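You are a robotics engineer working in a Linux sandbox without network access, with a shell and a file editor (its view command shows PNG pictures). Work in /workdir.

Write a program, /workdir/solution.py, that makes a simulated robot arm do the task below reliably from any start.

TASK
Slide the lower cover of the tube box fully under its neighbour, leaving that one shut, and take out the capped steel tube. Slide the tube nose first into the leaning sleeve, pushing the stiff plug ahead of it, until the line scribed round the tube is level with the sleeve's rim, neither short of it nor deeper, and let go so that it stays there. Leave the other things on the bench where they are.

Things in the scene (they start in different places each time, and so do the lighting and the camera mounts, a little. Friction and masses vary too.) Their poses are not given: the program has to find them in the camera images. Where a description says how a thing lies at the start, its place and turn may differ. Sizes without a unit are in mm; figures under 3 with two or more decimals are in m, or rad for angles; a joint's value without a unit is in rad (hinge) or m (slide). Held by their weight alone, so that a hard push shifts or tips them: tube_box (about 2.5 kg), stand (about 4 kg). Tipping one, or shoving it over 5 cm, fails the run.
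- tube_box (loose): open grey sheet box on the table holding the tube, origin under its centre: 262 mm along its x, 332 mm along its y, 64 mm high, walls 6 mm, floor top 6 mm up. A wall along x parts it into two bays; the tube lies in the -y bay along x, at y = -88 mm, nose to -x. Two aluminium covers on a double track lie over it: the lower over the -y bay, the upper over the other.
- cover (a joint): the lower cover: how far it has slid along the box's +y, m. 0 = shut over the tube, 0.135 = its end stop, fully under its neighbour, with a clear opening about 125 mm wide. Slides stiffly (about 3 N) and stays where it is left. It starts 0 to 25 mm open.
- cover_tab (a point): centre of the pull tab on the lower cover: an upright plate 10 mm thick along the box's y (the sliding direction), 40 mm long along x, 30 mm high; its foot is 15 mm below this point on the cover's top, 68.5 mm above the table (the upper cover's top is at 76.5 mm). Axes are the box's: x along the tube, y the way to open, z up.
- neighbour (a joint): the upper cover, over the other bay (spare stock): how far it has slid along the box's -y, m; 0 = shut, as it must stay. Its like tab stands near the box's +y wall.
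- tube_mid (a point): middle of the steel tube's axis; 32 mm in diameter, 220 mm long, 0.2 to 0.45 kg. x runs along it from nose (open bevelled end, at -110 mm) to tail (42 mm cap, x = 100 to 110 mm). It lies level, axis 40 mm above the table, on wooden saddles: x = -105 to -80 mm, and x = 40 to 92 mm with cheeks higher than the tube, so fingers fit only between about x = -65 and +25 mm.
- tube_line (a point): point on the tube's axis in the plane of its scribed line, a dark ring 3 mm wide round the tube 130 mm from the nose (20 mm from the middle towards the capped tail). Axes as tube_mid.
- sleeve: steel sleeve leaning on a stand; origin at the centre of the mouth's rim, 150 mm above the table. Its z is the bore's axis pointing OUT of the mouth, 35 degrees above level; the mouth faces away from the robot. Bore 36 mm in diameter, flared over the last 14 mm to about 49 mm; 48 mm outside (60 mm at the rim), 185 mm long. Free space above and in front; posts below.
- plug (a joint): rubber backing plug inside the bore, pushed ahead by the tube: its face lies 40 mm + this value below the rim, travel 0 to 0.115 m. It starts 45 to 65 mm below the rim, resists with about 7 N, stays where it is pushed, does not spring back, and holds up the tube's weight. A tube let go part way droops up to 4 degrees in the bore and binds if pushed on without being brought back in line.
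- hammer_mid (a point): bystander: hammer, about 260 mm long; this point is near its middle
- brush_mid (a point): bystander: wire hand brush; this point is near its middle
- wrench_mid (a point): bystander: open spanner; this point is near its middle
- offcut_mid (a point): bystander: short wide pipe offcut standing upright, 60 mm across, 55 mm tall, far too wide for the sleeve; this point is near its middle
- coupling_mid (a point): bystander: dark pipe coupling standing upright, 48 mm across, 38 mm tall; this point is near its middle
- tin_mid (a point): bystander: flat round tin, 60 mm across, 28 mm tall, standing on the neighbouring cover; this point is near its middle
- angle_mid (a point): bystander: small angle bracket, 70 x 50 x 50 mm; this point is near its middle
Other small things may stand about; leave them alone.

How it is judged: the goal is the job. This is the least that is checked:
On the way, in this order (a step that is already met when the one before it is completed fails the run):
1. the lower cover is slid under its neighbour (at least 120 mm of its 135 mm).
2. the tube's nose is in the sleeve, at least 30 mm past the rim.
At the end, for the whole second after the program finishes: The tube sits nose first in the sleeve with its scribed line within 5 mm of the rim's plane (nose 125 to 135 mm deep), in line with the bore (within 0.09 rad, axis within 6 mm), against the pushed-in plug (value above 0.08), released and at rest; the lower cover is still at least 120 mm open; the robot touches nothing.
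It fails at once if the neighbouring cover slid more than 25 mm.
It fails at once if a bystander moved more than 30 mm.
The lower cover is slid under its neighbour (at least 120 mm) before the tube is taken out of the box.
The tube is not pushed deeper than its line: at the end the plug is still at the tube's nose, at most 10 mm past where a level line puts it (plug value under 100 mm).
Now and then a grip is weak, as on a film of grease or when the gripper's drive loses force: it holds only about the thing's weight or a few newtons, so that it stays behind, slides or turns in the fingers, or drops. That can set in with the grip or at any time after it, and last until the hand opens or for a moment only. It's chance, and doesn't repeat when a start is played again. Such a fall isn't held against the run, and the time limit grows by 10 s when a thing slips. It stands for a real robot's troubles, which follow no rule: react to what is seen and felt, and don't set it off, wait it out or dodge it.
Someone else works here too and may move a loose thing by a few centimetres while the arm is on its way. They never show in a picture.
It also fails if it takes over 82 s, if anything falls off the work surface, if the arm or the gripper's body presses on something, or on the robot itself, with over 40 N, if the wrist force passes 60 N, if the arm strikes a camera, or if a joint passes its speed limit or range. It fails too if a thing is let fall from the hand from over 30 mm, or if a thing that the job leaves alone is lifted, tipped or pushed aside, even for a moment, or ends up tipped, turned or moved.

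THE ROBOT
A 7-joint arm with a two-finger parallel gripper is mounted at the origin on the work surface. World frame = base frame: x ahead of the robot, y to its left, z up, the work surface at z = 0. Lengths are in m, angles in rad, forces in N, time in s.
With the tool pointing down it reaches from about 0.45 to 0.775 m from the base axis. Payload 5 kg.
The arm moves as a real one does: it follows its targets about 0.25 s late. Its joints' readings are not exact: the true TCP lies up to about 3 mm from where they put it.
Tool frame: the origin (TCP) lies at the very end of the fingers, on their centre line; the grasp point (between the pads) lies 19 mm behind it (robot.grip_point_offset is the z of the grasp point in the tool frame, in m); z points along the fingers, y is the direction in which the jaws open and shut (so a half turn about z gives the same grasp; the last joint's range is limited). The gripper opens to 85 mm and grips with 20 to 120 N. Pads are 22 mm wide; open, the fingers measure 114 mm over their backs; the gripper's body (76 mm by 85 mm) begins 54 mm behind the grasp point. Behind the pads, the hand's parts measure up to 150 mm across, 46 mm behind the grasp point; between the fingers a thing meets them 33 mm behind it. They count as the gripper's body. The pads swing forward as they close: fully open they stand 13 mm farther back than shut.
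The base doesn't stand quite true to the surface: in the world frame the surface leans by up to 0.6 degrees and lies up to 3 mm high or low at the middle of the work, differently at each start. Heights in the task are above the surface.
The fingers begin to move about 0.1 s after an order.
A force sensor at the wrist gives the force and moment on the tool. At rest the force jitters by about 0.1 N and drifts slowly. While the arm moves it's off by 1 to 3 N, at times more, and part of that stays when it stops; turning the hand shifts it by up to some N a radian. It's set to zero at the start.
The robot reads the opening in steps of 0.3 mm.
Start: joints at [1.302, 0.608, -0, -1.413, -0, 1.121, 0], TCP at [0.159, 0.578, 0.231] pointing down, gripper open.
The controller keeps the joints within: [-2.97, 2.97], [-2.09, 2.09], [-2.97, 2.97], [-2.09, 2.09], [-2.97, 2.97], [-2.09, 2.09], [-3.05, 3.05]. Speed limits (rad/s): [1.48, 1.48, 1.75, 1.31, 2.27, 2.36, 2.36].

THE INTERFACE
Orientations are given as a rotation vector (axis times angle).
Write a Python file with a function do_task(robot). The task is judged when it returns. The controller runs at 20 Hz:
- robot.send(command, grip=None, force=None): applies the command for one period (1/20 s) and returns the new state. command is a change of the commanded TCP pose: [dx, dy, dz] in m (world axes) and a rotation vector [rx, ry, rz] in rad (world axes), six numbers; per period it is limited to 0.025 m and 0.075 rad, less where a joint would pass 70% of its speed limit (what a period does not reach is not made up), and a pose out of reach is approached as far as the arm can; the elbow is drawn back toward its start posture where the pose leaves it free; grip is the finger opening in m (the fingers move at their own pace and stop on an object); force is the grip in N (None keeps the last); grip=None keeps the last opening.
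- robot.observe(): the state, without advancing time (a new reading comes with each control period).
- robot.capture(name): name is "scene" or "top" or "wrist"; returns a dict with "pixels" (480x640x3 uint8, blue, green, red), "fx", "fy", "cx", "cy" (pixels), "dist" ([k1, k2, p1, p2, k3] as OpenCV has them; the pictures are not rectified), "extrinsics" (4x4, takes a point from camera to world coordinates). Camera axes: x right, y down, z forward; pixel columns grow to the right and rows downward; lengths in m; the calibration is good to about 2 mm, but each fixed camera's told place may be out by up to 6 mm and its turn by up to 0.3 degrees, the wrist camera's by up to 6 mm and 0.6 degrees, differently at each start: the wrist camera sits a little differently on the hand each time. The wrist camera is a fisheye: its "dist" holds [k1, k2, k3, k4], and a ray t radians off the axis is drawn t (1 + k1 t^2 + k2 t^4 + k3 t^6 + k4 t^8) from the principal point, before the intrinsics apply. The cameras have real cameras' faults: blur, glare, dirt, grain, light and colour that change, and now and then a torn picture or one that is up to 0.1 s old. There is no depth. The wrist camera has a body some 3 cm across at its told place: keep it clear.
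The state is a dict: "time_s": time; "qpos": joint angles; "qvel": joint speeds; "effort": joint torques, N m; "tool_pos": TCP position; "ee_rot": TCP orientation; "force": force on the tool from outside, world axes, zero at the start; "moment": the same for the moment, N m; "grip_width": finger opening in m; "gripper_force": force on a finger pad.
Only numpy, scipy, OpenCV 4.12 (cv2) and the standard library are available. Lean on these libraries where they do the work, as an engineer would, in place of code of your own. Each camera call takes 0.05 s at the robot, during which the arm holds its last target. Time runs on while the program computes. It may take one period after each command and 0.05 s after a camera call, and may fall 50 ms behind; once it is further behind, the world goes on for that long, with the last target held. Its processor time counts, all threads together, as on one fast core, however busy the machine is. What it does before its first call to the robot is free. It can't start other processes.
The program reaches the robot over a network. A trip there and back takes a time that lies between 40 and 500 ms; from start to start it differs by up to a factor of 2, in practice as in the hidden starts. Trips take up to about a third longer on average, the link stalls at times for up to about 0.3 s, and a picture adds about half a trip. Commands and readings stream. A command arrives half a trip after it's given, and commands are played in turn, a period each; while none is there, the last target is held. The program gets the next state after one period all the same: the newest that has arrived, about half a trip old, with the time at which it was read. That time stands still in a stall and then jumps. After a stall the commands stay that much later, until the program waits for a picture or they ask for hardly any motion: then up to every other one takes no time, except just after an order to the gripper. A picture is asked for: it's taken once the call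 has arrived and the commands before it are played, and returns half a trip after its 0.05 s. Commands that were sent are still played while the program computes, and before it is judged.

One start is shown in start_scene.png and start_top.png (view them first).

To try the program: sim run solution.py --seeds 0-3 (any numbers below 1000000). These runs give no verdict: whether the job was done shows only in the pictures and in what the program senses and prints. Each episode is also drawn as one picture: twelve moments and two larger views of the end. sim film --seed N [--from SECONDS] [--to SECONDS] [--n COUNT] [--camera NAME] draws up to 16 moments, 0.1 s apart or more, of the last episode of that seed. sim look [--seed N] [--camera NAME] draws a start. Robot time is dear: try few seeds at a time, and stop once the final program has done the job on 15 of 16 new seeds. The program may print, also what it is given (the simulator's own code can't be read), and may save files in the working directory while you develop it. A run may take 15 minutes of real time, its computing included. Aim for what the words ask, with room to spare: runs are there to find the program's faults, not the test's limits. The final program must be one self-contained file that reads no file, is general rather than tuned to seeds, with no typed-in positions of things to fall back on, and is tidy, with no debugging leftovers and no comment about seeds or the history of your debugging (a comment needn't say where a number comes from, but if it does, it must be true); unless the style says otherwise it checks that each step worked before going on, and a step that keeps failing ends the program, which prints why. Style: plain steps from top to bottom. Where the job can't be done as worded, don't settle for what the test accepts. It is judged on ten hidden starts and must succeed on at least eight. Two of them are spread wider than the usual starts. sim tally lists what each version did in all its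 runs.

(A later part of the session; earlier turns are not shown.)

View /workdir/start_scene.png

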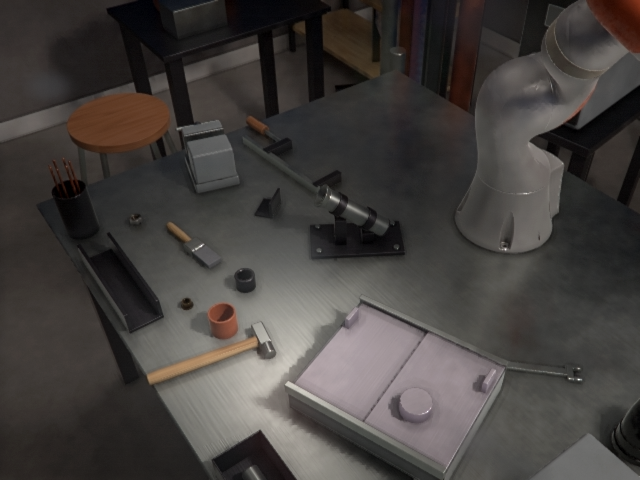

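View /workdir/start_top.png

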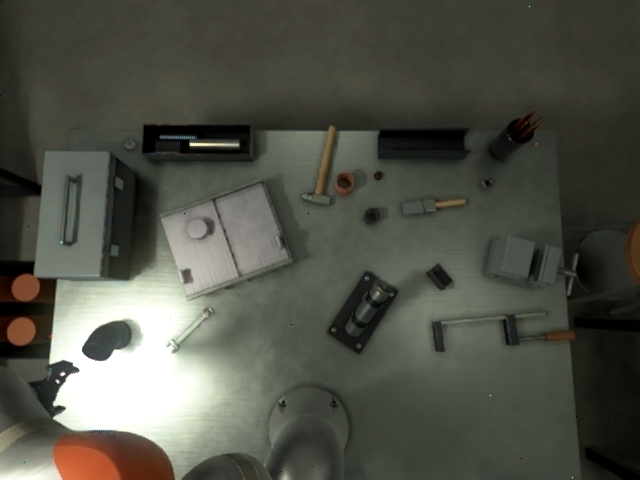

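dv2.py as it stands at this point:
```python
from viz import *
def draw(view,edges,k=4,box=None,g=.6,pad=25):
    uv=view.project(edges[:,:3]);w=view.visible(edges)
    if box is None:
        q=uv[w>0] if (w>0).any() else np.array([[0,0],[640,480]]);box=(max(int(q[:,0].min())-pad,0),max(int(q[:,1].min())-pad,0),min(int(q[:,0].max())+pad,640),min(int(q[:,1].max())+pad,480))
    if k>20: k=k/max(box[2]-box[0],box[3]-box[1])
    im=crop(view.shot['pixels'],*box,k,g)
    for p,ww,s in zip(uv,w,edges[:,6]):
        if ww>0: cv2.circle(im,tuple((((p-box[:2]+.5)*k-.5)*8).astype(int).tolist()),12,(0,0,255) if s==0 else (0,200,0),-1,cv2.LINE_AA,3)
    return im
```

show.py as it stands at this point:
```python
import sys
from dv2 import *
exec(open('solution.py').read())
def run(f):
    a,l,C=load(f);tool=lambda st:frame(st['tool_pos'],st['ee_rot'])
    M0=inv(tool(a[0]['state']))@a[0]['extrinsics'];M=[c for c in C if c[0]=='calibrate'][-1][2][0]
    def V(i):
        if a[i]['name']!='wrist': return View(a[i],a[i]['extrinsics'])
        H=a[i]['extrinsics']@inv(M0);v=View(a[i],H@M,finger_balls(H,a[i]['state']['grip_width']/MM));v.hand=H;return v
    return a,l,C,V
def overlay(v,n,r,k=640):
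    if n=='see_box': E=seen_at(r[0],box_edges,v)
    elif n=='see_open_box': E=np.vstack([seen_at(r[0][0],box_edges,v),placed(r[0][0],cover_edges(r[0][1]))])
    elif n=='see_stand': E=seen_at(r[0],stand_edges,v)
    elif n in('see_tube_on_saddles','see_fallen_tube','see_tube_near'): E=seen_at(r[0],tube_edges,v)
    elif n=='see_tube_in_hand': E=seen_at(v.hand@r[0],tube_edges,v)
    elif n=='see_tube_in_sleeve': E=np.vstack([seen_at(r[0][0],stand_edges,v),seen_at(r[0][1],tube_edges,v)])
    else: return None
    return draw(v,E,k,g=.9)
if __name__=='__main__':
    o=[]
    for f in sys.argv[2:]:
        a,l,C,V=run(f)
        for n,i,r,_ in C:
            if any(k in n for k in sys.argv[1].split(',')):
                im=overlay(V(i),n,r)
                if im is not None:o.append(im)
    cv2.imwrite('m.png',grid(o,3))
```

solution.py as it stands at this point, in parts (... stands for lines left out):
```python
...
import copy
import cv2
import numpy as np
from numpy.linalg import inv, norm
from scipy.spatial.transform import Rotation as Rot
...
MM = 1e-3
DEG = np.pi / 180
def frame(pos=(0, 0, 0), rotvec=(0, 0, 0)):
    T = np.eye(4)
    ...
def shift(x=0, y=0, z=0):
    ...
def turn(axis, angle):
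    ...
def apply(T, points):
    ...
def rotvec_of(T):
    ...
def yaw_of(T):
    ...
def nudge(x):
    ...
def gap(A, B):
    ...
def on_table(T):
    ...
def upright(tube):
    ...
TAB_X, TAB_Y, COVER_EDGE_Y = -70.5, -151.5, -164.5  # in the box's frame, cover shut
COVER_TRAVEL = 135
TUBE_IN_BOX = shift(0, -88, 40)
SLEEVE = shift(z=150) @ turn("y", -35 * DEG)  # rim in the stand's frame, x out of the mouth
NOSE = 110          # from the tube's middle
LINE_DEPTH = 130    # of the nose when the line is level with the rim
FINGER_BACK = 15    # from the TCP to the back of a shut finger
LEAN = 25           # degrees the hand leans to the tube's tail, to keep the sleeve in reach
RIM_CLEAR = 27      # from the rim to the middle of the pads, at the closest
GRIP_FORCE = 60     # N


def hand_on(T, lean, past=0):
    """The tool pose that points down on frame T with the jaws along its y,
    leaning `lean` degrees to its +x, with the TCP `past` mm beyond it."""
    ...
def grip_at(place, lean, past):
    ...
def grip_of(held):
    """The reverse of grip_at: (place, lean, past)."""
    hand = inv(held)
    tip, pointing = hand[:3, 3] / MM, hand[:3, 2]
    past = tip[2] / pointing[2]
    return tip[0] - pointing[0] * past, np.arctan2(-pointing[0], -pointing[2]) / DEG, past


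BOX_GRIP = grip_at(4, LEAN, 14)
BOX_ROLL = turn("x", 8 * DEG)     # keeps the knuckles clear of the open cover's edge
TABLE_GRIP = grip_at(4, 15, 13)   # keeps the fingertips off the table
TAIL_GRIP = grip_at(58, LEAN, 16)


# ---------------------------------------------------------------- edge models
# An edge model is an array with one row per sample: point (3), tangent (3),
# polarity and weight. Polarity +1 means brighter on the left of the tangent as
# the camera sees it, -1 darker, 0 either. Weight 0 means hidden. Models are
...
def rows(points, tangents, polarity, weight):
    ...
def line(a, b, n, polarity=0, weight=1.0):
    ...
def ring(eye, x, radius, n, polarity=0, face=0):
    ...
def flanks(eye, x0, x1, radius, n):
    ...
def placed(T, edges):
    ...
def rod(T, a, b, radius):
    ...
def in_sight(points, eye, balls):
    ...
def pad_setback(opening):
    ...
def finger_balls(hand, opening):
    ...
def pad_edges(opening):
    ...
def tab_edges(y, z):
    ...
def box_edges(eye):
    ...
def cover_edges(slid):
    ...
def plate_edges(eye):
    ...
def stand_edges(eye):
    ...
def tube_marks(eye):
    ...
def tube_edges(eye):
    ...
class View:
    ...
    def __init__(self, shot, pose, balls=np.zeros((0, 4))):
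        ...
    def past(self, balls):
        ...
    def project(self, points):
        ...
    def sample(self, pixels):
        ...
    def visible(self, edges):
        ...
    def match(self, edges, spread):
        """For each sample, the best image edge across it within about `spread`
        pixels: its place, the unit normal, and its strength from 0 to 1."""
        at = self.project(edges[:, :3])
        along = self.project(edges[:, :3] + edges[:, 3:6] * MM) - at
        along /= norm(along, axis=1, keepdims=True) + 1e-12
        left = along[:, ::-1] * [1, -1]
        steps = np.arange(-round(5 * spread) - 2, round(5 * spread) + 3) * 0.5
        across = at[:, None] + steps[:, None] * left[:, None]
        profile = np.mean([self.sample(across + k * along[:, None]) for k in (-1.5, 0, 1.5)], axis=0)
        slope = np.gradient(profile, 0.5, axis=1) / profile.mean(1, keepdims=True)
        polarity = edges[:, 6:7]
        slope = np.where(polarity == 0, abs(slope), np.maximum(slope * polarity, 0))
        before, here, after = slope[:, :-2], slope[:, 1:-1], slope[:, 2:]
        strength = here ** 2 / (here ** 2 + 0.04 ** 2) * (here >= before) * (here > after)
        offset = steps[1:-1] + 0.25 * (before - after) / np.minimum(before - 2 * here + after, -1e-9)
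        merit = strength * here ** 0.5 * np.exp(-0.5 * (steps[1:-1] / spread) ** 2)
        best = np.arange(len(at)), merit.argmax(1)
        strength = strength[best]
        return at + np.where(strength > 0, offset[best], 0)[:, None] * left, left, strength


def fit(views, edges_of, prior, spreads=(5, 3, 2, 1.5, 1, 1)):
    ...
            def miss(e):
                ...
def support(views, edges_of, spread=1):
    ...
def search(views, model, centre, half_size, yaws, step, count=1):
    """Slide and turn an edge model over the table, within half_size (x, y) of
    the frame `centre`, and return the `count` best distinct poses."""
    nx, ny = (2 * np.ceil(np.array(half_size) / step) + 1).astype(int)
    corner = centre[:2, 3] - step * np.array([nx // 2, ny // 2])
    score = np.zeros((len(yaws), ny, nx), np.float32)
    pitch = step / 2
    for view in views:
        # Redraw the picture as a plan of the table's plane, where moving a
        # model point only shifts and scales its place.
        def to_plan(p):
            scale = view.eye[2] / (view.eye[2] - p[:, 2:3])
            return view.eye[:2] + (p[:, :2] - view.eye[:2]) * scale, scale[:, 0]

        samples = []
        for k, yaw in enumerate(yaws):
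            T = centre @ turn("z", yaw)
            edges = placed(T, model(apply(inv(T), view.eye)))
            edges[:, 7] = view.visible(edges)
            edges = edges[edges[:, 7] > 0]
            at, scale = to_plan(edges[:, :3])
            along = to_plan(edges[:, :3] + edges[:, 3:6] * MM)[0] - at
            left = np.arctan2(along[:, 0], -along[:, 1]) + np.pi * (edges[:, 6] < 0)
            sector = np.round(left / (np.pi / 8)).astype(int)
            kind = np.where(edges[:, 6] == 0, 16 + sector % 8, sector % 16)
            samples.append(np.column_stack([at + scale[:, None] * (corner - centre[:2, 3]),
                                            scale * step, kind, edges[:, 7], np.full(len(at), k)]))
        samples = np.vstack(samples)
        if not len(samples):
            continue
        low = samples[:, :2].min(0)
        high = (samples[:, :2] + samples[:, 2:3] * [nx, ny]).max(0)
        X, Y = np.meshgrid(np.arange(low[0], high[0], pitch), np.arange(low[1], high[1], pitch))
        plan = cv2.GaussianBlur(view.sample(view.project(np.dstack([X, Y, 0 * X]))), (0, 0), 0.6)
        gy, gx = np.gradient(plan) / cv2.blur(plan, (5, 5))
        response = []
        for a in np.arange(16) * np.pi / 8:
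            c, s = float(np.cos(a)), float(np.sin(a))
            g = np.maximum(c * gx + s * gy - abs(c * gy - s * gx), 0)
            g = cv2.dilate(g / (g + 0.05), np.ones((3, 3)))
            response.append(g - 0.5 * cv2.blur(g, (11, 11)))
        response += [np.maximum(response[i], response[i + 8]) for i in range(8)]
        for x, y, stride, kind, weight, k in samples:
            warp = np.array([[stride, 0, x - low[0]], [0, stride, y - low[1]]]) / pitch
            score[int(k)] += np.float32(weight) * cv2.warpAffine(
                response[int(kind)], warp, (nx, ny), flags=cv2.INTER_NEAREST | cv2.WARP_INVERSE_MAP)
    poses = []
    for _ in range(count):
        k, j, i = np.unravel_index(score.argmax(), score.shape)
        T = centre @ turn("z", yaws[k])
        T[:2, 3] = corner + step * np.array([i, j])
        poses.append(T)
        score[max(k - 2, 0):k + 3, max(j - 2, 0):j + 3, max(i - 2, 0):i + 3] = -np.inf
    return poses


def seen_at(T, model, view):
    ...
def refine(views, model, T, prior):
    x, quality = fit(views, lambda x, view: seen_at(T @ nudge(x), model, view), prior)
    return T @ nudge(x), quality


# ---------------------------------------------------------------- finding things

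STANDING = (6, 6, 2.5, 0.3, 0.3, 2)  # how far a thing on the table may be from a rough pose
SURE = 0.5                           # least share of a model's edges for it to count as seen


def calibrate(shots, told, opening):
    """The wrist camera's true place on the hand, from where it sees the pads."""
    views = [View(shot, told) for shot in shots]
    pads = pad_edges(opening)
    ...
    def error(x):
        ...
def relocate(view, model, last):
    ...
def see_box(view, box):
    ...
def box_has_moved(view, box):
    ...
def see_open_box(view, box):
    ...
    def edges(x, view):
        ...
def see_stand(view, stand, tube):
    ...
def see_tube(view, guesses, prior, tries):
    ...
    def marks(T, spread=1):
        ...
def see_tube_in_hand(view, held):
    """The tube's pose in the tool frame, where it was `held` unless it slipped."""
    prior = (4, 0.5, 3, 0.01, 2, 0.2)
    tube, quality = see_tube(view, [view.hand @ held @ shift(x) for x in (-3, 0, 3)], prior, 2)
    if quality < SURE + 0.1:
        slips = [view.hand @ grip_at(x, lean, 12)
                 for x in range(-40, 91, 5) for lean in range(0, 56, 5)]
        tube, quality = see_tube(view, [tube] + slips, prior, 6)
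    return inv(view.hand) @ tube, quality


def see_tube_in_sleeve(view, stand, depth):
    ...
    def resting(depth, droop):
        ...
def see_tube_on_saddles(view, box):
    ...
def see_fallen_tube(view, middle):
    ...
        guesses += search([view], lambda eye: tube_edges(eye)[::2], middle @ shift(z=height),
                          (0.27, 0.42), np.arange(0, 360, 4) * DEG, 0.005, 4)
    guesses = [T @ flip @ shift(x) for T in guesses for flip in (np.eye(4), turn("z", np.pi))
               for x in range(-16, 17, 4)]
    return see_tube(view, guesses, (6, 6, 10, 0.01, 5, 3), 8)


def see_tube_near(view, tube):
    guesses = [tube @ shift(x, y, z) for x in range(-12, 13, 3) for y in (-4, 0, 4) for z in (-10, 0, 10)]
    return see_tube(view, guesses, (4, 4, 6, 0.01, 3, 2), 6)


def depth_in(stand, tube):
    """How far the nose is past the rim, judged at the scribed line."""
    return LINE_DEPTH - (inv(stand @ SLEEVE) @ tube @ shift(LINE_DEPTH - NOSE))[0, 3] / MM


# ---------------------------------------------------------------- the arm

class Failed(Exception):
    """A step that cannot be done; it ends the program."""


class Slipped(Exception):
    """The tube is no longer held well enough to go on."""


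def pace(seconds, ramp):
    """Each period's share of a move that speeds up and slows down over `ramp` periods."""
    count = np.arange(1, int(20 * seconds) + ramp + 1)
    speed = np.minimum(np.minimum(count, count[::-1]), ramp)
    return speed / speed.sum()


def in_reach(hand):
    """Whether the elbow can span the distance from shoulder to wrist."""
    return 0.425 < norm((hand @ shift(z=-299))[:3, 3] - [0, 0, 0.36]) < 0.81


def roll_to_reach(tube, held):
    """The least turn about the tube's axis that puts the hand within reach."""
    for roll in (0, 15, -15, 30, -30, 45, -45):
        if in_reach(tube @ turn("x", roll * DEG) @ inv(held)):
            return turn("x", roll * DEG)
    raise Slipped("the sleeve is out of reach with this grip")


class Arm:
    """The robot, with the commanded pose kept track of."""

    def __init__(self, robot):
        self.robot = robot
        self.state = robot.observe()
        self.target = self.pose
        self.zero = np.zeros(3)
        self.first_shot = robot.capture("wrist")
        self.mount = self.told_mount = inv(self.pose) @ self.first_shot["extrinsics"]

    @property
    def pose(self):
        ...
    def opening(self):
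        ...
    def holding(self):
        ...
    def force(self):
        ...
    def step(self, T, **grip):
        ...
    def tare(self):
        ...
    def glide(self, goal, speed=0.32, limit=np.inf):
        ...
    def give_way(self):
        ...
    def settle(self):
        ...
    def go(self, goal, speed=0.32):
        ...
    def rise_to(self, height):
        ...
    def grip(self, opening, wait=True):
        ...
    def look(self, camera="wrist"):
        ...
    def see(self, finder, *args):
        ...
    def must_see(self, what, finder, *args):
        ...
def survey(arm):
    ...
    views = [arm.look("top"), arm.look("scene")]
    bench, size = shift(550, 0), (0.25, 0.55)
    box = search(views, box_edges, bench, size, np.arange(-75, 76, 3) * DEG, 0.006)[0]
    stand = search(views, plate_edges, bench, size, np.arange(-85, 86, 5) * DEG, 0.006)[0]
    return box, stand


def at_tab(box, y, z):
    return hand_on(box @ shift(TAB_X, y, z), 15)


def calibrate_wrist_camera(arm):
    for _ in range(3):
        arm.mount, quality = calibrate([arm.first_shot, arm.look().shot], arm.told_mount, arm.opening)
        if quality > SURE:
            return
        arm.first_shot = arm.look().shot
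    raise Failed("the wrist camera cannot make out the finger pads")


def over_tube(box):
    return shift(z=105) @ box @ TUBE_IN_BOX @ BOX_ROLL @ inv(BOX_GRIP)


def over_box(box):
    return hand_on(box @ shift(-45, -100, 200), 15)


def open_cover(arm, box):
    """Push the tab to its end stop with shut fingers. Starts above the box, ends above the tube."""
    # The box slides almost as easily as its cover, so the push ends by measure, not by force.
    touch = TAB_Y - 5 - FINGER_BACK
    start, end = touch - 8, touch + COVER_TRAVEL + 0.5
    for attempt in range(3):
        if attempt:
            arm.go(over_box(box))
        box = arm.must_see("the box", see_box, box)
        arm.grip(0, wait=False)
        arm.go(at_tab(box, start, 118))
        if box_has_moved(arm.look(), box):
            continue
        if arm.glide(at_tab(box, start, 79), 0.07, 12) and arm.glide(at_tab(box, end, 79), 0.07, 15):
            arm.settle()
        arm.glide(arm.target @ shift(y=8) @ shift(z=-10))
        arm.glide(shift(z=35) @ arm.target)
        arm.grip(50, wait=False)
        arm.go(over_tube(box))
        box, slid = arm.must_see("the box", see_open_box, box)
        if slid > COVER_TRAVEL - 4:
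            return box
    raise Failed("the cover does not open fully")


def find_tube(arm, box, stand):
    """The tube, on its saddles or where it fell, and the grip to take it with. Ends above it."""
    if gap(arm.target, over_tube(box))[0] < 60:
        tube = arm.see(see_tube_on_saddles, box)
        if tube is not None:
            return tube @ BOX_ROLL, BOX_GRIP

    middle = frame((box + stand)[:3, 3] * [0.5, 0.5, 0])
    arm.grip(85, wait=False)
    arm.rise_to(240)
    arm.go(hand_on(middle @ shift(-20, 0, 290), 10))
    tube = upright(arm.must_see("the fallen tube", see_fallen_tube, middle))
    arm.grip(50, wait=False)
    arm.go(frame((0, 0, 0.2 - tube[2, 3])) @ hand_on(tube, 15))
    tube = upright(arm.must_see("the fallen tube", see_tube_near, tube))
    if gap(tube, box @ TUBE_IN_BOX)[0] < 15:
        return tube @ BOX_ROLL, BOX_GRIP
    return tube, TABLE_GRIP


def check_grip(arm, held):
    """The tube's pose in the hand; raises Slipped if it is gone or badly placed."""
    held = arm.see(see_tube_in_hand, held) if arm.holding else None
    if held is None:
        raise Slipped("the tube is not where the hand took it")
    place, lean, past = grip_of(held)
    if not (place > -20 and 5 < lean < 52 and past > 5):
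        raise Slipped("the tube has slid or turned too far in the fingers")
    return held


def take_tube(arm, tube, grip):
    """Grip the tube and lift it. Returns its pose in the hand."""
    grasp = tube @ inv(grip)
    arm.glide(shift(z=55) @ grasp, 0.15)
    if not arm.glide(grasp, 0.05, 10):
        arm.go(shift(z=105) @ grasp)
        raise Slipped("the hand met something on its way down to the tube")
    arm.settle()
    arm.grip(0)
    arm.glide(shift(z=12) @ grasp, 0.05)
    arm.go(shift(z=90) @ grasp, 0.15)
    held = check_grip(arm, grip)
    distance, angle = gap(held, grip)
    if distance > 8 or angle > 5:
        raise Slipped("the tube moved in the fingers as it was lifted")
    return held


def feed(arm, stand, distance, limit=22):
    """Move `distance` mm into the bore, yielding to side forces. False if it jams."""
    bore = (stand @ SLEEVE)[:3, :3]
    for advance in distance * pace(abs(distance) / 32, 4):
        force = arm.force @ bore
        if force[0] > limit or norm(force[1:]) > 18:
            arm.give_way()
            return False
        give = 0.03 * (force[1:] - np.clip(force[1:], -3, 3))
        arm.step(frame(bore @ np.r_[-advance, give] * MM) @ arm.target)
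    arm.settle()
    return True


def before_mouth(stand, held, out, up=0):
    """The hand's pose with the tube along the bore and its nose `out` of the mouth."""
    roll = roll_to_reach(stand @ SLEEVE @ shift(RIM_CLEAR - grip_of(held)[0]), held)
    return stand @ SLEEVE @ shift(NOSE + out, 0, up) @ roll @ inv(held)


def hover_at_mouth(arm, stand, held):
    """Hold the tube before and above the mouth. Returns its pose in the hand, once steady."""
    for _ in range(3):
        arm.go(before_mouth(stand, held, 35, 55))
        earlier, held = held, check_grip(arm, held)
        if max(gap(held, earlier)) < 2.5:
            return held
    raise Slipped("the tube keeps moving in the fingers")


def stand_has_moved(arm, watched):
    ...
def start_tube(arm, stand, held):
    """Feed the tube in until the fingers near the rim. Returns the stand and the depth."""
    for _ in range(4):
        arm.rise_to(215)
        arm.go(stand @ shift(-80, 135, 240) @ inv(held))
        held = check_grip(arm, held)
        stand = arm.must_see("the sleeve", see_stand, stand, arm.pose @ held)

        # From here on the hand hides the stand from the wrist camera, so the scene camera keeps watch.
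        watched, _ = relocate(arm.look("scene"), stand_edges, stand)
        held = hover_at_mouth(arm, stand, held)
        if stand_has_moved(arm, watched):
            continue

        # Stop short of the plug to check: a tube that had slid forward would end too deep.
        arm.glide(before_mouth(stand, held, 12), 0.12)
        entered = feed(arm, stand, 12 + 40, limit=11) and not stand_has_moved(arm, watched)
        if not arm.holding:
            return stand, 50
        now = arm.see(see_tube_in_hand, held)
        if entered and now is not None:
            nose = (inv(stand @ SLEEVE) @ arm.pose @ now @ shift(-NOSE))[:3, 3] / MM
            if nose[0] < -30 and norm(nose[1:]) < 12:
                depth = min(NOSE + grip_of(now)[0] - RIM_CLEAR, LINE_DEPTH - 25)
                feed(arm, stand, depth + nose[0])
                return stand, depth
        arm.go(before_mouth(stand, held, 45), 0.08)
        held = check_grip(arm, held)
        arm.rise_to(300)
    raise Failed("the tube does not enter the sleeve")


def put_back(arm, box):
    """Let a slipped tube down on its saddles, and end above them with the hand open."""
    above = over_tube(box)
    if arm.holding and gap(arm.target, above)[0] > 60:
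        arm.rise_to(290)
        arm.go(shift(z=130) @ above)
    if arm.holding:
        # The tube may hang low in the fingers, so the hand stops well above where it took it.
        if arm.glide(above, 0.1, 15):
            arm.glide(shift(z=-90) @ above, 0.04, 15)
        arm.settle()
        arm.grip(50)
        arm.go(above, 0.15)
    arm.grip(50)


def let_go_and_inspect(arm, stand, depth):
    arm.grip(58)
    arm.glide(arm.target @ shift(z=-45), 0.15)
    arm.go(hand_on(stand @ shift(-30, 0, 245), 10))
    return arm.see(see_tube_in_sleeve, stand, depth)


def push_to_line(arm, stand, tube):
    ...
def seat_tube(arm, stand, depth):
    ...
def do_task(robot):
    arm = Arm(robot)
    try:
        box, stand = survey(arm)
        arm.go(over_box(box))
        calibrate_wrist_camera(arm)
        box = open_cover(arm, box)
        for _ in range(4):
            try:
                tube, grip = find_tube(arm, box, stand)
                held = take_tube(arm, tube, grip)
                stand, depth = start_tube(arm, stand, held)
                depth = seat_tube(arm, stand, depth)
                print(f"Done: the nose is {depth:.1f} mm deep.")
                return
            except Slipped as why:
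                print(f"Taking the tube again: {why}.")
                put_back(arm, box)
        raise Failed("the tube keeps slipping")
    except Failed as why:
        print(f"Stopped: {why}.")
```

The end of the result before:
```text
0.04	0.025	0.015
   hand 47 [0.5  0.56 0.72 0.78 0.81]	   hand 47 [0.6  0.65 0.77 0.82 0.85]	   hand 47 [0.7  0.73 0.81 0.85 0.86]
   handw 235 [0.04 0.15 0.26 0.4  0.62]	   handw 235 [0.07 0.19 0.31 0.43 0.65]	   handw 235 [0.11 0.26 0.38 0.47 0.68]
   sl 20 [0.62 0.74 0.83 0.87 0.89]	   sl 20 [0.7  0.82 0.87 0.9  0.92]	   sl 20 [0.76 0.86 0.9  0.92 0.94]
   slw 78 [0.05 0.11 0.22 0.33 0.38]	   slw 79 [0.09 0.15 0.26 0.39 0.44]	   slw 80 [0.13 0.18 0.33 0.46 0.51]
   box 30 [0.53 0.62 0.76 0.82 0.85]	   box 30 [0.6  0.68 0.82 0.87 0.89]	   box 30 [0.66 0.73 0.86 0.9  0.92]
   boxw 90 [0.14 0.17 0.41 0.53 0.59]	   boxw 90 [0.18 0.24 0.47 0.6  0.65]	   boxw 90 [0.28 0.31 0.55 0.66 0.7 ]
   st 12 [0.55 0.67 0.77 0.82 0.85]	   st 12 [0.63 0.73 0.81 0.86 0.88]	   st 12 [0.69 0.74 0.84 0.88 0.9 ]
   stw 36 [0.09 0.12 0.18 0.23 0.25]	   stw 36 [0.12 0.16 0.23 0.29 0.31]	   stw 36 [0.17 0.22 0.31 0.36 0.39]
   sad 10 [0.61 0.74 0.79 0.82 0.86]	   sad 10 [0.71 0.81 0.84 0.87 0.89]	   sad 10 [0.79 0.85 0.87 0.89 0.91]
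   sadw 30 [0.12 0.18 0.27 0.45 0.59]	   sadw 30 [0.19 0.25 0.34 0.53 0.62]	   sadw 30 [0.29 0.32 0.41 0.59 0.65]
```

```bash
cd /workdir; python3 - <<'E'
exec(open('ed.py').read())
rep("(here ** 2 + 0.04 ** 2)","(here ** 2 + 0.02 ** 2)")
rep("SURE = 0.5                           #","SURE = 0.52                          #")
rep("    if quality < SURE + 0.1:","    if quality < SURE + 0.1 or max(gap(tube, view.hand @ held)) > 3:")
between('def see_tube_near','def depth_in','''def see_tube_near(view, tube):
    """A fallen tube from close by, and the place along it with the plainest ground for the fingers."""
    guesses = [tube @ shift(x, y, z) for x in range(-12, 13, 3) for y in (-4, 0, 4) for z in (-10, 0, 10)]
    tube, quality = see_tube(view, guesses, (4, 4, 6, 0.01, 3, 2), 6)
    tube = upright(tube)

    def clutter(place):
        x, y = np.meshgrid(place + np.arange(-18, 19), np.r_[-44:-22, 23:45])
        ground = np.log(view.sample(view.project(apply(tube, np.dstack([x, y, 0 * x]) * MM))))
        return ground.std(axis=1).mean() + 0.0006 * abs(place)

    return (tube, min(range(-14, 65, 6), key=clutter)), quality


''')
rep('''    tube = upright(arm.must_see("the fallen tube", see_tube_near, tube))''','''    tube, place = arm.must_see("the fallen tube", see_tube_near, tube)''')
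rep('''    return tube, TABLE_GRIP''','''    return tube, grip_at(place, 15, 13)  # less lean keeps the fingertips off the table''')
rep("TABLE_GRIP = grip_at(4, 15, 13)   # keeps the fingertips off the table\n","")
between('def take_tube','def feed','''def take_tube(arm, tube, grip):
    """Grip the tube and lift it. Returns its pose in the hand."""
    grasp = tube @ inv(grip)
    arm.glide(shift(z=50) @ grasp, 0.15)
    # A fallen tube may lie against something, so there the fingers feel their way down.
    if not arm.glide(grasp, 0.05 if grip is BOX_GRIP else 0.011, 13):
        arm.glide(shift(z=1.5) @ arm.target)
        if gap(arm.target, grasp)[0] > 10:
            arm.go(shift(z=105) @ grasp)
            raise Slipped("the hand met something on its way down to the tube")
    arm.settle()
    arm.grip(0)
    arm.glide(shift(z=12) @ grasp, 0.05)
    arm.go(shift(z=90) @ grasp, 0.15)
    held = check_grip(arm, grip)
    distance, angle = gap(held, grip)
    if distance > 9 or angle > 5:
        raise Slipped("the tube moved in the fingers as it was lifted")
    return held


''')
save()
w=open('show.py').read().replace("    elif n in(","    elif n=='see_tube_near': E=seen_at(r[0][0],tube_edges,v)\n    elif n in(");open('show.py','w').write(w)
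E
cat > t12.py <<'E'
from show import *
import itertools,glob,time
W=lambda h:norm((h@shift(z=-299.4))[:3,3]-[0,0,.36])
R={}
def add(k,h,c):R.setdefault(k,[]).append((round(W(h),3),c))
for x,y,a in itertools.product((420,640),(30,200,380),(-35,5,45)):
    b=shift(x,y)@turn('z',a*DEG);c=(x,y,a)
    add('over_box',over_box(b),c);add('tab0',at_tab(b,-180,79),c);add('tab1',at_tab(b,-36,79),c);add('over_tube',over_tube(b),c);add('grasp',shift(z=-105)@over_tube(b),c);add('rise',shift(z=85)@over_tube(b),c);add('putback',shift(z=130)@over_tube(b),c)
for x,y,a in itertools.product((380,650),(-60,-250,-430),(-50,-25,0)):
    s=shift(x,y)@turn('z',a*DEG);c=(x,y,a)
    add('look',s@shift(-80,135,240)@inv(BOX_GRIP),c);add('inspect',hand_on(s@shift(-30,0,245),10),c)
    try: add('hover',before_mouth(s,BOX_GRIP,35,55),c);add('in',before_mouth(s,BOX_GRIP,-87),c)
    except Slipped: print('no roll',c)
for k,v in R.items(): v.sort();print(k,v[:3],v[-3:])
for f in ('r_219095622','r_219147464','r_218858963'):
    a,l,C,V=run(f);c=[c for c in C if c[0]=='see_tube_near'][0];print(see_tube_near(V(c[1]),c[2][0])[0][1])
E
python3 t12.py
cat > t13.py <<'E'
from dv2 import *
import glob
src=open('solution.py').read().replace("        poses.append(T)\n","        poses.append((T,score.max()))\n").replace("score[max(k - 2, 0):k + 3, max(j - 2, 0):j + 3, max(i - 2, 0):i + 3]","score[:, max(j - 8, 0):j + 9, max(i - 8, 0):i + 9]")
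exec(src)
for f in sorted(glob.glob('data/r_218[3-9]*')+glob.glob('data/r_219*')):
    a=load(f[5:-4])[0];V=[View(c,c['extrinsics']) for c in a[1:3]];o=[]
    for m,st,Y in((box_edges,3,75),(plate_edges,5,85)):
        p=search(V,m,shift(550,0),(.25,.55),np.arange(-Y,Y+1,st)*DEG,.006,2);o+=['%.1f/%.1f=%.2f'%(p[1][1],p[0][1],p[1][1]/p[0][1]),'%3.0f'%gap(p[0][0],p[1][0])[0]]
    print(f[7:-4],*o)
E
python3 t13.py
```

```text
over_box [(np.float64(0.416), (420, 30, -35)), (np.float64(0.422), (420, 200, -35)), (np.float64(0.483), (420, 30, 5))] [(np.float64(0.749), (640, 380, 5)), (np.float64(0.76), (640, 200, 45)), (np.float64(0.816), (640, 380, 45))]
tab0 [(np.float64(0.326), (420, 200, -35)), (np.float64(0.345), (420, 30, -35)), (np.float64(0.395), (420, 380, -35))] [(np.float64(0.776), (640, 200, 45)), (np.float64(0.778), (640, 30, 45)), (np.float64(0.814), (640, 380, 45))]
tab1 [(np.float64(0.405), (420, 30, -35)), (np.float64(0.43), (420, 30, 5)), (np.float64(0.438), (420, 200, -35))] [(np.float64(0.715), (640, 380, -35)), (np.float64(0.736), (640, 380, 5)), (np.float64(0.761), (640, 380, 45))]
over_tube [(np.float64(0.454), (420, 200, -35)), (np.float64(0.475), (420, 30, -35)), (np.float64(0.498), (420, 380, -35))] [(np.float64(0.821), (640, 380, 5)), (np.float64(0.841), (640, 200, 45)), (np.float64(0.901), (640, 380, 45))]
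grasp [(np.float64(0.456), (420, 200, -35)), (np.float64(0.477), (420, 30, -35)), (np.float64(0.5), (420, 380, -35))] [(np.float64(0.822), (640, 380, 5)), (np.float64(0.842), (640, 200, 45)), (np.float64(0.902), (640, 380, 45))]
rise [(np.float64(0.469), (420, 200, -35)), (np.float64(0.49), (420, 30, -35)), (np.float64(0.512), (420, 380, -35))] [(np.float64(0.829), (640, 380, 5)), (np.float64(0.849), (640, 200, 45)), (np.float64(0.909), (640, 380, 45))]
putback [(np.float64(0.483), (420, 200, -35)), (np.float64(0.503), (420, 30, -35)), (np.float64(0.525), (420, 380, -35))] [(np.float64(0.837), (640, 380, 5)), (np.float64(0.857), (640, 200, 45)), (np.float64(0.916), (640, 380, 45))]
look [(np.float64(0.453), (380, -60, 0)), (np.float64(0.461), (380, -250, 0)), (np.float64(0.499), (380, -60, -25))] [(np.float64(0.818), (650, -250, -50)), (np.float64(0.827), (650, -430, -25)), (np.float64(0.879), (650, -430, -50))]
inspect [(np.float64(0.44), (380, -60, -50)), (np.float64(0.444), (380, -60, -25)), (np.float64(0.444), (380, -60, 0))] [(np.float64(0.818), (650, -430, 0)), (np.float64(0.82), (650, -430, -50)), (np.float64(0.821), (650, -430, -25))]
hover [(np.float64(0.52), (380, -60, -25)), (np.float64(0.529), (380, -250, 0)), (np.float64(0.534), (380, -250, -50))] [(np.float64(0.838), (650, -430, 0)), (np.float64(0.843), (650, -430, -50)), (np.float64(0.844), (650, -430, -25))]
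in [(np.float64(0.436), (380, -250, -25)), (np.float64(0.436), (380, -60, -25)), (np.float64(0.437), (380, -250, -50))] [(np.float64(0.757), (650, -430, -25)), (np.float64(0.758), (650, -430, -50)), (np.float64(0.762), (650, -430, 0))]
-2
22
16
218308879 61.5/83.5=0.74 160 29.5/60.9=0.49  65
218388695 76.7/102.8=0.75 137 30.3/70.5=0.43  83
218554517 73.9/97.7=0.76 141 36.7/74.1=0.49  87
218555109 68.4/99.9=0.68 153 27.6/63.0=0.44 189
218558690 82.2/106.8=0.77 150 31.8/73.6=0.43  98
218621008 78.0/114.9=0.68 148 27.4/60.7=0.45  72
218791265 73.4/116.9=0.63 162 27.4/59.3=0.46 145
218858963 76.2/106.9=0.71 162 32.8/64.9=0.51  72
218922421 74.8/101.3=0.74 162 31.5/69.8=0.45  90
219095622 73.1/101.1=0.72 162 29.3/69.0=0.42 192
219147464 71.5/105.0=0.68 150 32.4/62.6=0.52 145
219228817 75.4/97.8=0.77 154 29.7/68.4=0.43  72
219339905 69.4/90.1=0.77 166 27.7/64.6=0.43  57
219342323 59.9/72.9=0.82 165 27.1/49.6=0.55 270
219343710 75.5/108.0=0.70 144 25.9/51.3=0.51 499
219352778 79.7/100.5=0.79 150 28.4/57.2=0.50 102
219408394 71.7/107.0=0.67 157 32.0/69.5=0.46  72
219411685 57.6/82.3=0.70 164 21.7/48.0=0.45  65
219418981 77.2/112.1=0.69 146 30.0/62.2=0.48  73
219434920 57.1/86.2=0.66 144 25.4/63.0=0.40  90
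219487106 58.5/81.4=0.72 164 25.7/59.8=0.43  72
219487787 71.0/92.5=0.77 159 29.9/69.3=0.43 191
```

```bash
cd /workdir; python3 - <<'E'
exec(open('ed.py').read())
between('def in_reach(','class Arm','''def in_reach(hand):
    """Whether the elbow can span the distance from shoulder to wrist."""
    return 0.425 < norm((hand @ shift(z=-299))[:3, 3] - [0, 0, 0.36]) < 0.80


def first_in_reach(options, hands_for):
    """The first option whose hand poses are all in reach, or else the one with most."""
    return max(options, key=lambda option: sum(map(in_reach, hands_for(option))))


def looking_at(T, leans):
    return first_in_reach([hand_on(T, lean) for lean in leans], lambda hand: [hand])


def roll_to_reach(tube, held):
    """The least turn about the tube's axis that puts the hand within reach."""
    rolls = [turn("x", angle * DEG) for angle in (0, 15, -15, 30, -30, 45, -45)]
    return first_in_reach(rolls, lambda roll: [tube @ roll @ inv(held)])


''')
rep("BOX_GRIP = grip_at(4, LEAN, 14)\n","")
rep("LEAN = 25           # degrees the hand leans to the tube's tail, to keep the sleeve in reach\n","")
rep('''BOX_ROLL = turn("x", 8 * DEG)     # keeps''','''BOX_ROLL = turn("x", 8 * DEG)  # keeps''')
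rep("TAIL_GRIP = grip_at(58, LEAN, 16)","TAIL_GRIP = grip_at(58, 25, 16)")
between('def at_tab(','def calibrate_wrist','')
between('def over_tube(','def open_cover','''def over_box(box):
    return looking_at(box @ shift(-45, -100, 200), (15, 25, 5, -5))


def over_tube(box, grip):
    return shift(z=105) @ box @ TUBE_IN_BOX @ BOX_ROLL @ inv(grip)


def before_mouth(stand, held, out, up=0):
    """The hand's pose with the tube along the bore and its nose `out` of the mouth."""
    roll = roll_to_reach(stand @ SLEEVE @ shift(RIM_CLEAR - grip_of(held)[0]), held)
    return stand @ SLEEVE @ shift(NOSE + out, 0, up) @ roll @ inv(held)


def choose_grip(box, stand):
    """A grip near the tube's middle. Square to the tube, the wrist would be too
    near the base at the sleeve, so the hand leans to the tail as far as reach allows."""
    return first_in_reach([grip_at(4, lean, 14) for lean in (25, 18, 12)], lambda grip: [
        over_tube(box, grip), before_mouth(stand, grip, 35, 55), before_mouth(stand, grip, -85)])


''')
i=s.rindex('def before_mouth(');j=s.index('def hover_at_mouth');s=s[:i]+s[j:]
between('def open_cover','def check_grip','''def open_cover(arm, box, grip):
    """Push the tab to its end stop with shut fingers. Starts above the box, ends above the tube."""
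    # The box slides almost as easily as its cover, so the push ends by measure, not by force.
    touch = TAB_Y - 5 - FINGER_BACK
    path = [shift(TAB_X, touch - 8, 118), shift(TAB_X, touch - 8, 79),
            shift(TAB_X, touch + COVER_TRAVEL + 0.5, 79)]
    for attempt in range(3):
        if attempt:
            arm.go(over_box(box))
        box = arm.must_see("the box", see_box, box)
        above, start, end = first_in_reach(
            [[hand_on(box @ T, lean) for T in path] for lean in (15, 22, 29, 36, 5, -5)], list)
        arm.grip(0, wait=False)
        arm.go(above)
        if box_has_moved(arm.look(), box):
            continue
        if arm.glide(start, 0.06, 12) and arm.glide(end, 0.07, 15):
            arm.settle()
        arm.glide(arm.target @ shift(y=8, z=-10))
        arm.glide(shift(z=35) @ arm.target)
        arm.grip(50, wait=False)
        arm.go(over_tube(box, grip))
        box, slid = arm.must_see("the box", see_open_box, box)
        if slid > COVER_TRAVEL - 4:
            return box
    raise Failed("the cover does not open fully")


def find_tube(arm, box, stand, grip):
    """The tube, the grip to take it with, and whether it lies on its saddles. Ends above it."""
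    if gap(arm.target, over_tube(box, grip))[0] < 60:
        tube = arm.see(see_tube_on_saddles, box)
        if tube is not None:
            return tube @ BOX_ROLL, grip, True

    middle = frame((box + stand)[:3, 3] * [0.5, 0.5, 0])
    arm.grip(85, wait=False)
    arm.rise_to(240)
    arm.go(hand_on(middle @ shift(-20, 0, 290), 10))
    tube = upright(arm.must_see("the fallen tube", see_fallen_tube, middle))
    arm.grip(50, wait=False)
    arm.go(frame((0, 0, 0.2 - tube[2, 3])) @ hand_on(tube, 15))
    tube, place = arm.must_see("the fallen tube", see_tube_near, tube)
    if gap(tube, box @ TUBE_IN_BOX)[0] < 15:
        return tube @ BOX_ROLL, grip, True
    return tube, grip_at(place, 15, 13), False  # little lean keeps the fingertips off the table


''')
rep("def take_tube(arm, tube, grip):","def take_tube(arm, tube, grip, on_saddles):")
rep("0.05 if grip is BOX_GRIP else 0.011","0.05 if on_saddles else 0.011")
rep('''        arm.go(stand @ shift(-80, 135, 240) @ inv(held))
''','''        beside = [stand @ shift(-80, 135, 240) @ turn("y", -pitch * DEG) @ inv(held) for pitch in (0, 10, 20)]
        arm.go(first_in_reach(beside, lambda hand: [hand]))
''')
rep("def put_back(arm, box):","def put_back(arm, box, grip):")
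rep("above = over_tube(box)\n","above = over_tube(box, grip)\n")
rep("arm.go(hand_on(stand @ shift(-30, 0, 245), 10))","arm.go(looking_at(stand @ shift(-30, 0, 245), (10, 20, 0, -10)))")
rep('''        arm.go(over_box(box))
        calibrate_wrist_camera(arm)
        box = open_cover(arm, box)''','''        grip = choose_grip(box, stand)
        arm.go(over_box(box))
        calibrate_wrist_camera(arm)
        box = open_cover(arm, box, grip)''')
rep('''                tube, grip = find_tube(arm, box, stand)
                held = take_tube(arm, tube, grip)''','''                held = take_tube(arm, *find_tube(arm, box, stand, grip))''')
rep("put_back(arm, box)\n","put_back(arm, box, grip)\n")
save()
E
sed -n '/^# -* the arm/,$p' solution.py
```

```text
# ---------------------------------------------------------------- the arm

class Failed(Exception):
    """A step that cannot be done; it ends the program."""


class Slipped(Exception):
    """The tube is no longer held well enough to go on."""


def pace(seconds, ramp):
    """Each period's share of a move that speeds up and slows down over `ramp` periods."""
    count = np.arange(1, int(20 * seconds) + ramp + 1)
    speed = np.minimum(np.minimum(count, count[::-1]), ramp)
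    return speed / speed.sum()


def in_reach(hand):
    """Whether the elbow can span the distance from shoulder to wrist."""
    return 0.425 < norm((hand @ shift(z=-299))[:3, 3] - [0, 0, 0.36]) < 0.80


def first_in_reach(options, hands_for):
    """The first option whose hand poses are all in reach, or else the one with most."""
    return max(options, key=lambda option: sum(map(in_reach, hands_for(option))))


def looking_at(T, leans):
    return first_in_reach([hand_on(T, lean) for lean in leans], lambda hand: [hand])


def roll_to_reach(tube, held):
    """The least turn about the tube's axis that puts the hand within reach."""
    rolls = [turn("x", angle * DEG) for angle in (0, 15, -15, 30, -30, 45, -45)]
    return first_in_reach(rolls, lambda roll: [tube @ roll @ inv(held)])


class Arm:
    """The robot, with the commanded pose kept track of."""

    def __init__(self, robot):
        self.robot = robot
        self.state = robot.observe()
        self.target = self.pose
        self.zero = np.zeros(3)
        self.first_shot = robot.capture("wrist")
        self.mount = self.told_mount = inv(self.pose) @ self.first_shot["extrinsics"]

    @property
    def pose(self):
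        return frame(self.state["tool_pos"], self.state["ee_rot"])

    @property
    def opening(self):
        return self.state["grip_width"] / MM

    @property
    def holding(self):
        return 26 < self.opening < 44

    @property
    def force(self):
        return self.state["force"] - self.zero

    def step(self, T, **grip):
        change = np.r_[(T - self.target)[:3, 3], rotvec_of(T @ inv(self.target))]
        self.state = self.robot.send(change, **grip)
        self.target = T

    def tare(self):
        self.zero = self.state["force"].copy()

    def glide(self, goal, speed=0.32, limit=np.inf):
        """Send a straight move. If the force passes `limit`, give way and return False."""
        start = self.target
        move, spin = (goal - start)[:3, 3], rotvec_of(goal @ inv(start))
        for part in np.cumsum(pace(max(norm(move) / speed, norm(spin) / 0.7), 6)):
            T = frame(rotvec=spin * part) @ start
            T[:3, 3] = start[:3, 3] + move * part
            self.step(T)
            if norm(self.force) > limit:
                self.give_way()
                return False
        return True

    def give_way(self):
        """Take back the part of the command that the arm has not yet followed."""
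        start, back = self.target, (self.pose - self.target)[:3, 3]
        for part in np.linspace(0, 1, int(norm(back) / 0.015) + 2)[1:]:
            self.step(frame(back * part) @ start)

    def settle(self):
        """Wait until the hand has arrived, or has come to rest against something."""
        readings = {}
        for k in range(50):
            self.step(self.target)
            readings[self.state["time_s"]] = self.pose
            distance, angle = gap(self.pose, self.target)
            resting = k > 12 and len(readings) > 4 and gap(self.pose, list(readings.values())[-5])[0] < 0.2
            if resting or (distance < 0.7 and angle < 0.15):
                return

    def go(self, goal, speed=0.32):
        """A move through free space that ends at rest on the goal."""
        for _ in range(3):
            self.glide(goal, speed)
            self.settle()
            distance, angle = gap(self.pose, goal)
            if distance < 2 and angle < 0.6:
                self.tare()
                return
            self.target = self.pose
        raise Failed("the arm cannot reach a pose it needs")

    def rise_to(self, height):
        if self.target[2, 3] < height * MM:
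            self.glide(frame((0, 0, height * MM - self.target[2, 3])) @ self.target)

    def grip(self, opening, wait=True):
        """Order an opening and wait until the fingers are there or have stopped."""
        before = self.opening
        self.step(self.target, grip=opening * MM, force=GRIP_FORCE)
        readings = {}
        for _ in range(40 if wait else 0):
            self.step(self.target)
            readings[self.state["time_s"]] = self.opening
            last = list(readings.values())[-4:]
            stopped = len(last) == 4 and np.ptp(last) < 0.4 and abs(last[0] - before) > 2
            if stopped or abs(self.opening - opening) < 2:
                return

    def look(self, camera="wrist"):
        shot = self.robot.capture(camera)
        self.state = self.robot.observe()
        if camera != "wrist":
            return View(shot, shot["extrinsics"])
        hand = shot["extrinsics"] @ inv(self.told_mount)
        view = View(shot, hand @ self.mount, finger_balls(hand, self.opening))
        view.hand = hand
        return view

    def see(self, finder, *args):
        """What finder(view, *args) makes of a wrist picture, or None if three fail."""
        for _ in range(3):
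            found, quality = finder(self.look(), *args)
            if quality > SURE:
                return found
        return None

    def must_see(self, what, finder, *args):
        found = self.see(finder, *args)
        if found is None:
            raise Failed(f"{what} cannot be made out")
        return found


# ---------------------------------------------------------------- the steps

def survey(arm):
    """Rough poses of the box and the stand, from the fixed cameras."""
    views = [arm.look("top"), arm.look("scene")]
    bench, size = shift(550, 0), (0.25, 0.55)
    box = search(views, box_edges, bench, size, np.arange(-75, 76, 3) * DEG, 0.006)[0]
    stand = search(views, plate_edges, bench, size, np.arange(-85, 86, 5) * DEG, 0.006)[0]
    return box, stand


def calibrate_wrist_camera(arm):
    for _ in range(3):
        arm.mount, quality = calibrate([arm.first_shot, arm.look().shot], arm.told_mount, arm.opening)
        if quality > SURE:
            return
        arm.first_shot = arm.look().shot
    raise Failed("the wrist camera cannot make out the finger pads")


def over_box(box):
    return looking_at(box @ shift(-45, -100, 200), (15, 25, 5, -5))


def over_tube(box, grip):
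    return shift(z=105) @ box @ TUBE_IN_BOX @ BOX_ROLL @ inv(grip)


def before_mouth(stand, held, out, up=0):
    """The hand's pose with the tube along the bore and its nose `out` of the mouth."""
    roll = roll_to_reach(stand @ SLEEVE @ shift(RIM_CLEAR - grip_of(held)[0]), held)
    return stand @ SLEEVE @ shift(NOSE + out, 0, up) @ roll @ inv(held)


def choose_grip(box, stand):
    """A grip near the tube's middle. Square to the tube, the wrist would be too
    near the base at the sleeve, so the hand leans to the tail as far as reach allows."""
    return first_in_reach([grip_at(4, lean, 14) for lean in (25, 18, 12)], lambda grip: [
        over_tube(box, grip), before_mouth(stand, grip, 35, 55), before_mouth(stand, grip, -85)])


def open_cover(arm, box, grip):
    """Push the tab to its end stop with shut fingers. Starts above the box, ends above the tube."""
    # The box slides almost as easily as its cover, so the push ends by measure, not by force.
    touch = TAB_Y - 5 - FINGER_BACK
    path = [shift(TAB_X, touch - 8, 118), shift(TAB_X, touch - 8, 79),
            shift(TAB_X, touch + COVER_TRAVEL + 0.5, 79)]
    for attempt in range(3):
        if attempt:
            arm.go(over_box(box))
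        box = arm.must_see("the box", see_box, box)
        above, start, end = first_in_reach(
            [[hand_on(box @ T, lean) for T in path] for lean in (15, 22, 29, 36, 5, -5)], list)
        arm.grip(0, wait=False)
        arm.go(above)
        if box_has_moved(arm.look(), box):
            continue
        if arm.glide(start, 0.06, 12) and arm.glide(end, 0.07, 15):
            arm.settle()
        arm.glide(arm.target @ shift(y=8, z=-10))
        arm.glide(shift(z=35) @ arm.target)
        arm.grip(50, wait=False)
        arm.go(over_tube(box, grip))
        box, slid = arm.must_see("the box", see_open_box, box)
        if slid > COVER_TRAVEL - 4:
            return box
    raise Failed("the cover does not open fully")


def find_tube(arm, box, stand, grip):
    """The tube, the grip to take it with, and whether it lies on its saddles. Ends above it."""
    if gap(arm.target, over_tube(box, grip))[0] < 60:
        tube = arm.see(see_tube_on_saddles, box)
        if tube is not None:
            return tube @ BOX_ROLL, grip, True

    middle = frame((box + stand)[:3, 3] * [0.5, 0.5, 0])
    arm.grip(85, wait=False)
    arm.rise_to(240)
    arm.go(hand_on(middle @ shift(-20, 0, 290), 10))
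    tube = upright(arm.must_see("the fallen tube", see_fallen_tube, middle))
    arm.grip(50, wait=False)
    arm.go(frame((0, 0, 0.2 - tube[2, 3])) @ hand_on(tube, 15))
    tube, place = arm.must_see("the fallen tube", see_tube_near, tube)
    if gap(tube, box @ TUBE_IN_BOX)[0] < 15:
        return tube @ BOX_ROLL, grip, True
    return tube, grip_at(place, 15, 13), False  # little lean keeps the fingertips off the table


def check_grip(arm, held):
    """The tube's pose in the hand; raises Slipped if it is gone or badly placed."""
    held = arm.see(see_tube_in_hand, held) if arm.holding else None
    if held is None:
        raise Slipped("the tube is not where the hand took it")
    place, lean, past = grip_of(held)
    if not (place > -20 and 5 < lean < 52 and past > 5):
        raise Slipped("the tube has slid or turned too far in the fingers")
    return held


def take_tube(arm, tube, grip, on_saddles):
    """Grip the tube and lift it. Returns its pose in the hand."""
    grasp = tube @ inv(grip)
    arm.glide(shift(z=50) @ grasp, 0.15)
    # A fallen tube may lie against something, so there the fingers feel their way down.
    if not arm.glide(grasp, 0.05 if on_saddles else 0.011, 13):
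        arm.glide(shift(z=1.5) @ arm.target)
        if gap(arm.target, grasp)[0] > 10:
            arm.go(shift(z=105) @ grasp)
            raise Slipped("the hand met something on its way down to the tube")
    arm.settle()
    arm.grip(0)
    arm.glide(shift(z=12) @ grasp, 0.05)
    arm.go(shift(z=90) @ grasp, 0.15)
    held = check_grip(arm, grip)
    distance, angle = gap(held, grip)
    if distance > 9 or angle > 5:
        raise Slipped("the tube moved in the fingers as it was lifted")
    return held


def feed(arm, stand, distance, limit=22):
    """Move `distance` mm into the bore, yielding to side forces. False if it jams."""
    bore = (stand @ SLEEVE)[:3, :3]
    for advance in distance * pace(abs(distance) / 32, 4):
        force = arm.force @ bore
        if force[0] > limit or norm(force[1:]) > 18:
            arm.give_way()
            return False
        give = 0.03 * (force[1:] - np.clip(force[1:], -3, 3))
        arm.step(frame(bore @ np.r_[-advance, give] * MM) @ arm.target)
    arm.settle()
    return True


def hover_at_mouth(arm, stand, held):
    """Hold the tube before and above the mouth. Returns its pose in the hand, once steady."""
    for _ in range(3):
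        arm.go(before_mouth(stand, held, 35, 55))
        earlier, held = held, check_grip(arm, held)
        if max(gap(held, earlier)) < 2.5:
            return held
    raise Slipped("the tube keeps moving in the fingers")


def stand_has_moved(arm, watched):
    now, quality = relocate(arm.look("scene"), stand_edges, watched)
    return quality > SURE and gap(watched @ SLEEVE, now @ SLEEVE)[0] > 8


def start_tube(arm, stand, held):
    """Feed the tube in until the fingers near the rim. Returns the stand and the depth."""
    for _ in range(4):
        arm.rise_to(215)
        beside = [stand @ shift(-80, 135, 240) @ turn("y", -pitch * DEG) @ inv(held) for pitch in (0, 10, 20)]
        arm.go(first_in_reach(beside, lambda hand: [hand]))
        held = check_grip(arm, held)
        stand = arm.must_see("the sleeve", see_stand, stand, arm.pose @ held)

        # From here on the hand hides the stand from the wrist camera, so the scene camera keeps watch.
        watched, _ = relocate(arm.look("scene"), stand_edges, stand)
        held = hover_at_mouth(arm, stand, held)
        if stand_has_moved(arm, watched):
            continue

        # Stop short of the plug to check: a tube that had slid forward would end too deep.
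        arm.glide(before_mouth(stand, held, 12), 0.12)
        entered = feed(arm, stand, 12 + 40, limit=11) and not stand_has_moved(arm, watched)
        if not arm.holding:
            return stand, 50
        now = arm.see(see_tube_in_hand, held)
        if entered and now is not None:
            nose = (inv(stand @ SLEEVE) @ arm.pose @ now @ shift(-NOSE))[:3, 3] / MM
            if nose[0] < -30 and norm(nose[1:]) < 12:
                depth = min(NOSE + grip_of(now)[0] - RIM_CLEAR, LINE_DEPTH - 25)
                feed(arm, stand, depth + nose[0])
                return stand, depth
        arm.go(before_mouth(stand, held, 45), 0.08)
        held = check_grip(arm, held)
        arm.rise_to(300)
    raise Failed("the tube does not enter the sleeve")


def put_back(arm, box, grip):
    """Let a slipped tube down on its saddles, and end above them with the hand open."""
    above = over_tube(box, grip)
    if arm.holding and gap(arm.target, above)[0] > 60:
        arm.rise_to(290)
        arm.go(shift(z=130) @ above)
    if arm.holding:
        # The tube may hang low in the fingers, so the hand stops well above where it took it.
        if arm.glide(above, 0.1, 15):
            arm.glide(shift(z=-90) @ above, 0.04, 15)
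        arm.settle()
        arm.grip(50)
        arm.go(above, 0.15)
    arm.grip(50)


def let_go_and_inspect(arm, stand, depth):
    arm.grip(58)
    arm.glide(arm.target @ shift(z=-45), 0.15)
    arm.go(looking_at(stand @ shift(-30, 0, 245), (10, 20, 0, -10)))
    return arm.see(see_tube_in_sleeve, stand, depth)


def push_to_line(arm, stand, tube):
    """Take the tube behind its line, lift it in line with the bore and push it home."""
    depth = depth_in(stand, tube)
    hand = roll_to_reach(stand @ SLEEVE @ shift(NOSE - LINE_DEPTH), TAIL_GRIP) @ inv(TAIL_GRIP)
    arm.glide(shift(z=60) @ tube @ hand)
    if not arm.glide(tube @ hand, 0.08, 14):
        return
    arm.settle()
    arm.tare()
    arm.grip(0)
    if arm.holding:
        arm.glide(stand @ SLEEVE @ shift(NOSE - depth) @ hand, 0.03)
        feed(arm, stand, LINE_DEPTH - depth)


def seat_tube(arm, stand, depth):
    """Let go, measure, and push on until the line is level. Returns the nose's depth."""
    for _ in range(5):
        found = let_go_and_inspect(arm, stand, depth)
        if found is None:
            raise Slipped("the tube is not to be seen in the sleeve")
        stand, tube = found
        depth = depth_in(stand, tube)
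        if depth > LINE_DEPTH + 4:
            raise Failed(f"the tube went {depth - LINE_DEPTH:.1f} mm past its line")
        if depth > LINE_DEPTH - 2:
            return depth
        push_to_line(arm, stand, tube)
        depth = LINE_DEPTH
    arm.grip(58)
    raise Failed("the tube does not go in up to its line")


def do_task(robot):
    arm = Arm(robot)
    try:
        box, stand = survey(arm)
        grip = choose_grip(box, stand)
        arm.go(over_box(box))
        calibrate_wrist_camera(arm)
        box = open_cover(arm, box, grip)
        for _ in range(4):
            try:
                held = take_tube(arm, *find_tube(arm, box, stand, grip))
                stand, depth = start_tube(arm, stand, held)
                depth = seat_tube(arm, stand, depth)
                print(f"Done: the nose is {depth:.1f} mm deep.")
                return
            except Slipped as why:
                print(f"Taking the tube again: {why}.")
                put_back(arm, box, grip)
        raise Failed("the tube keeps slipping")
    except Failed as why:
        print(f"Stopped: {why}.")
```

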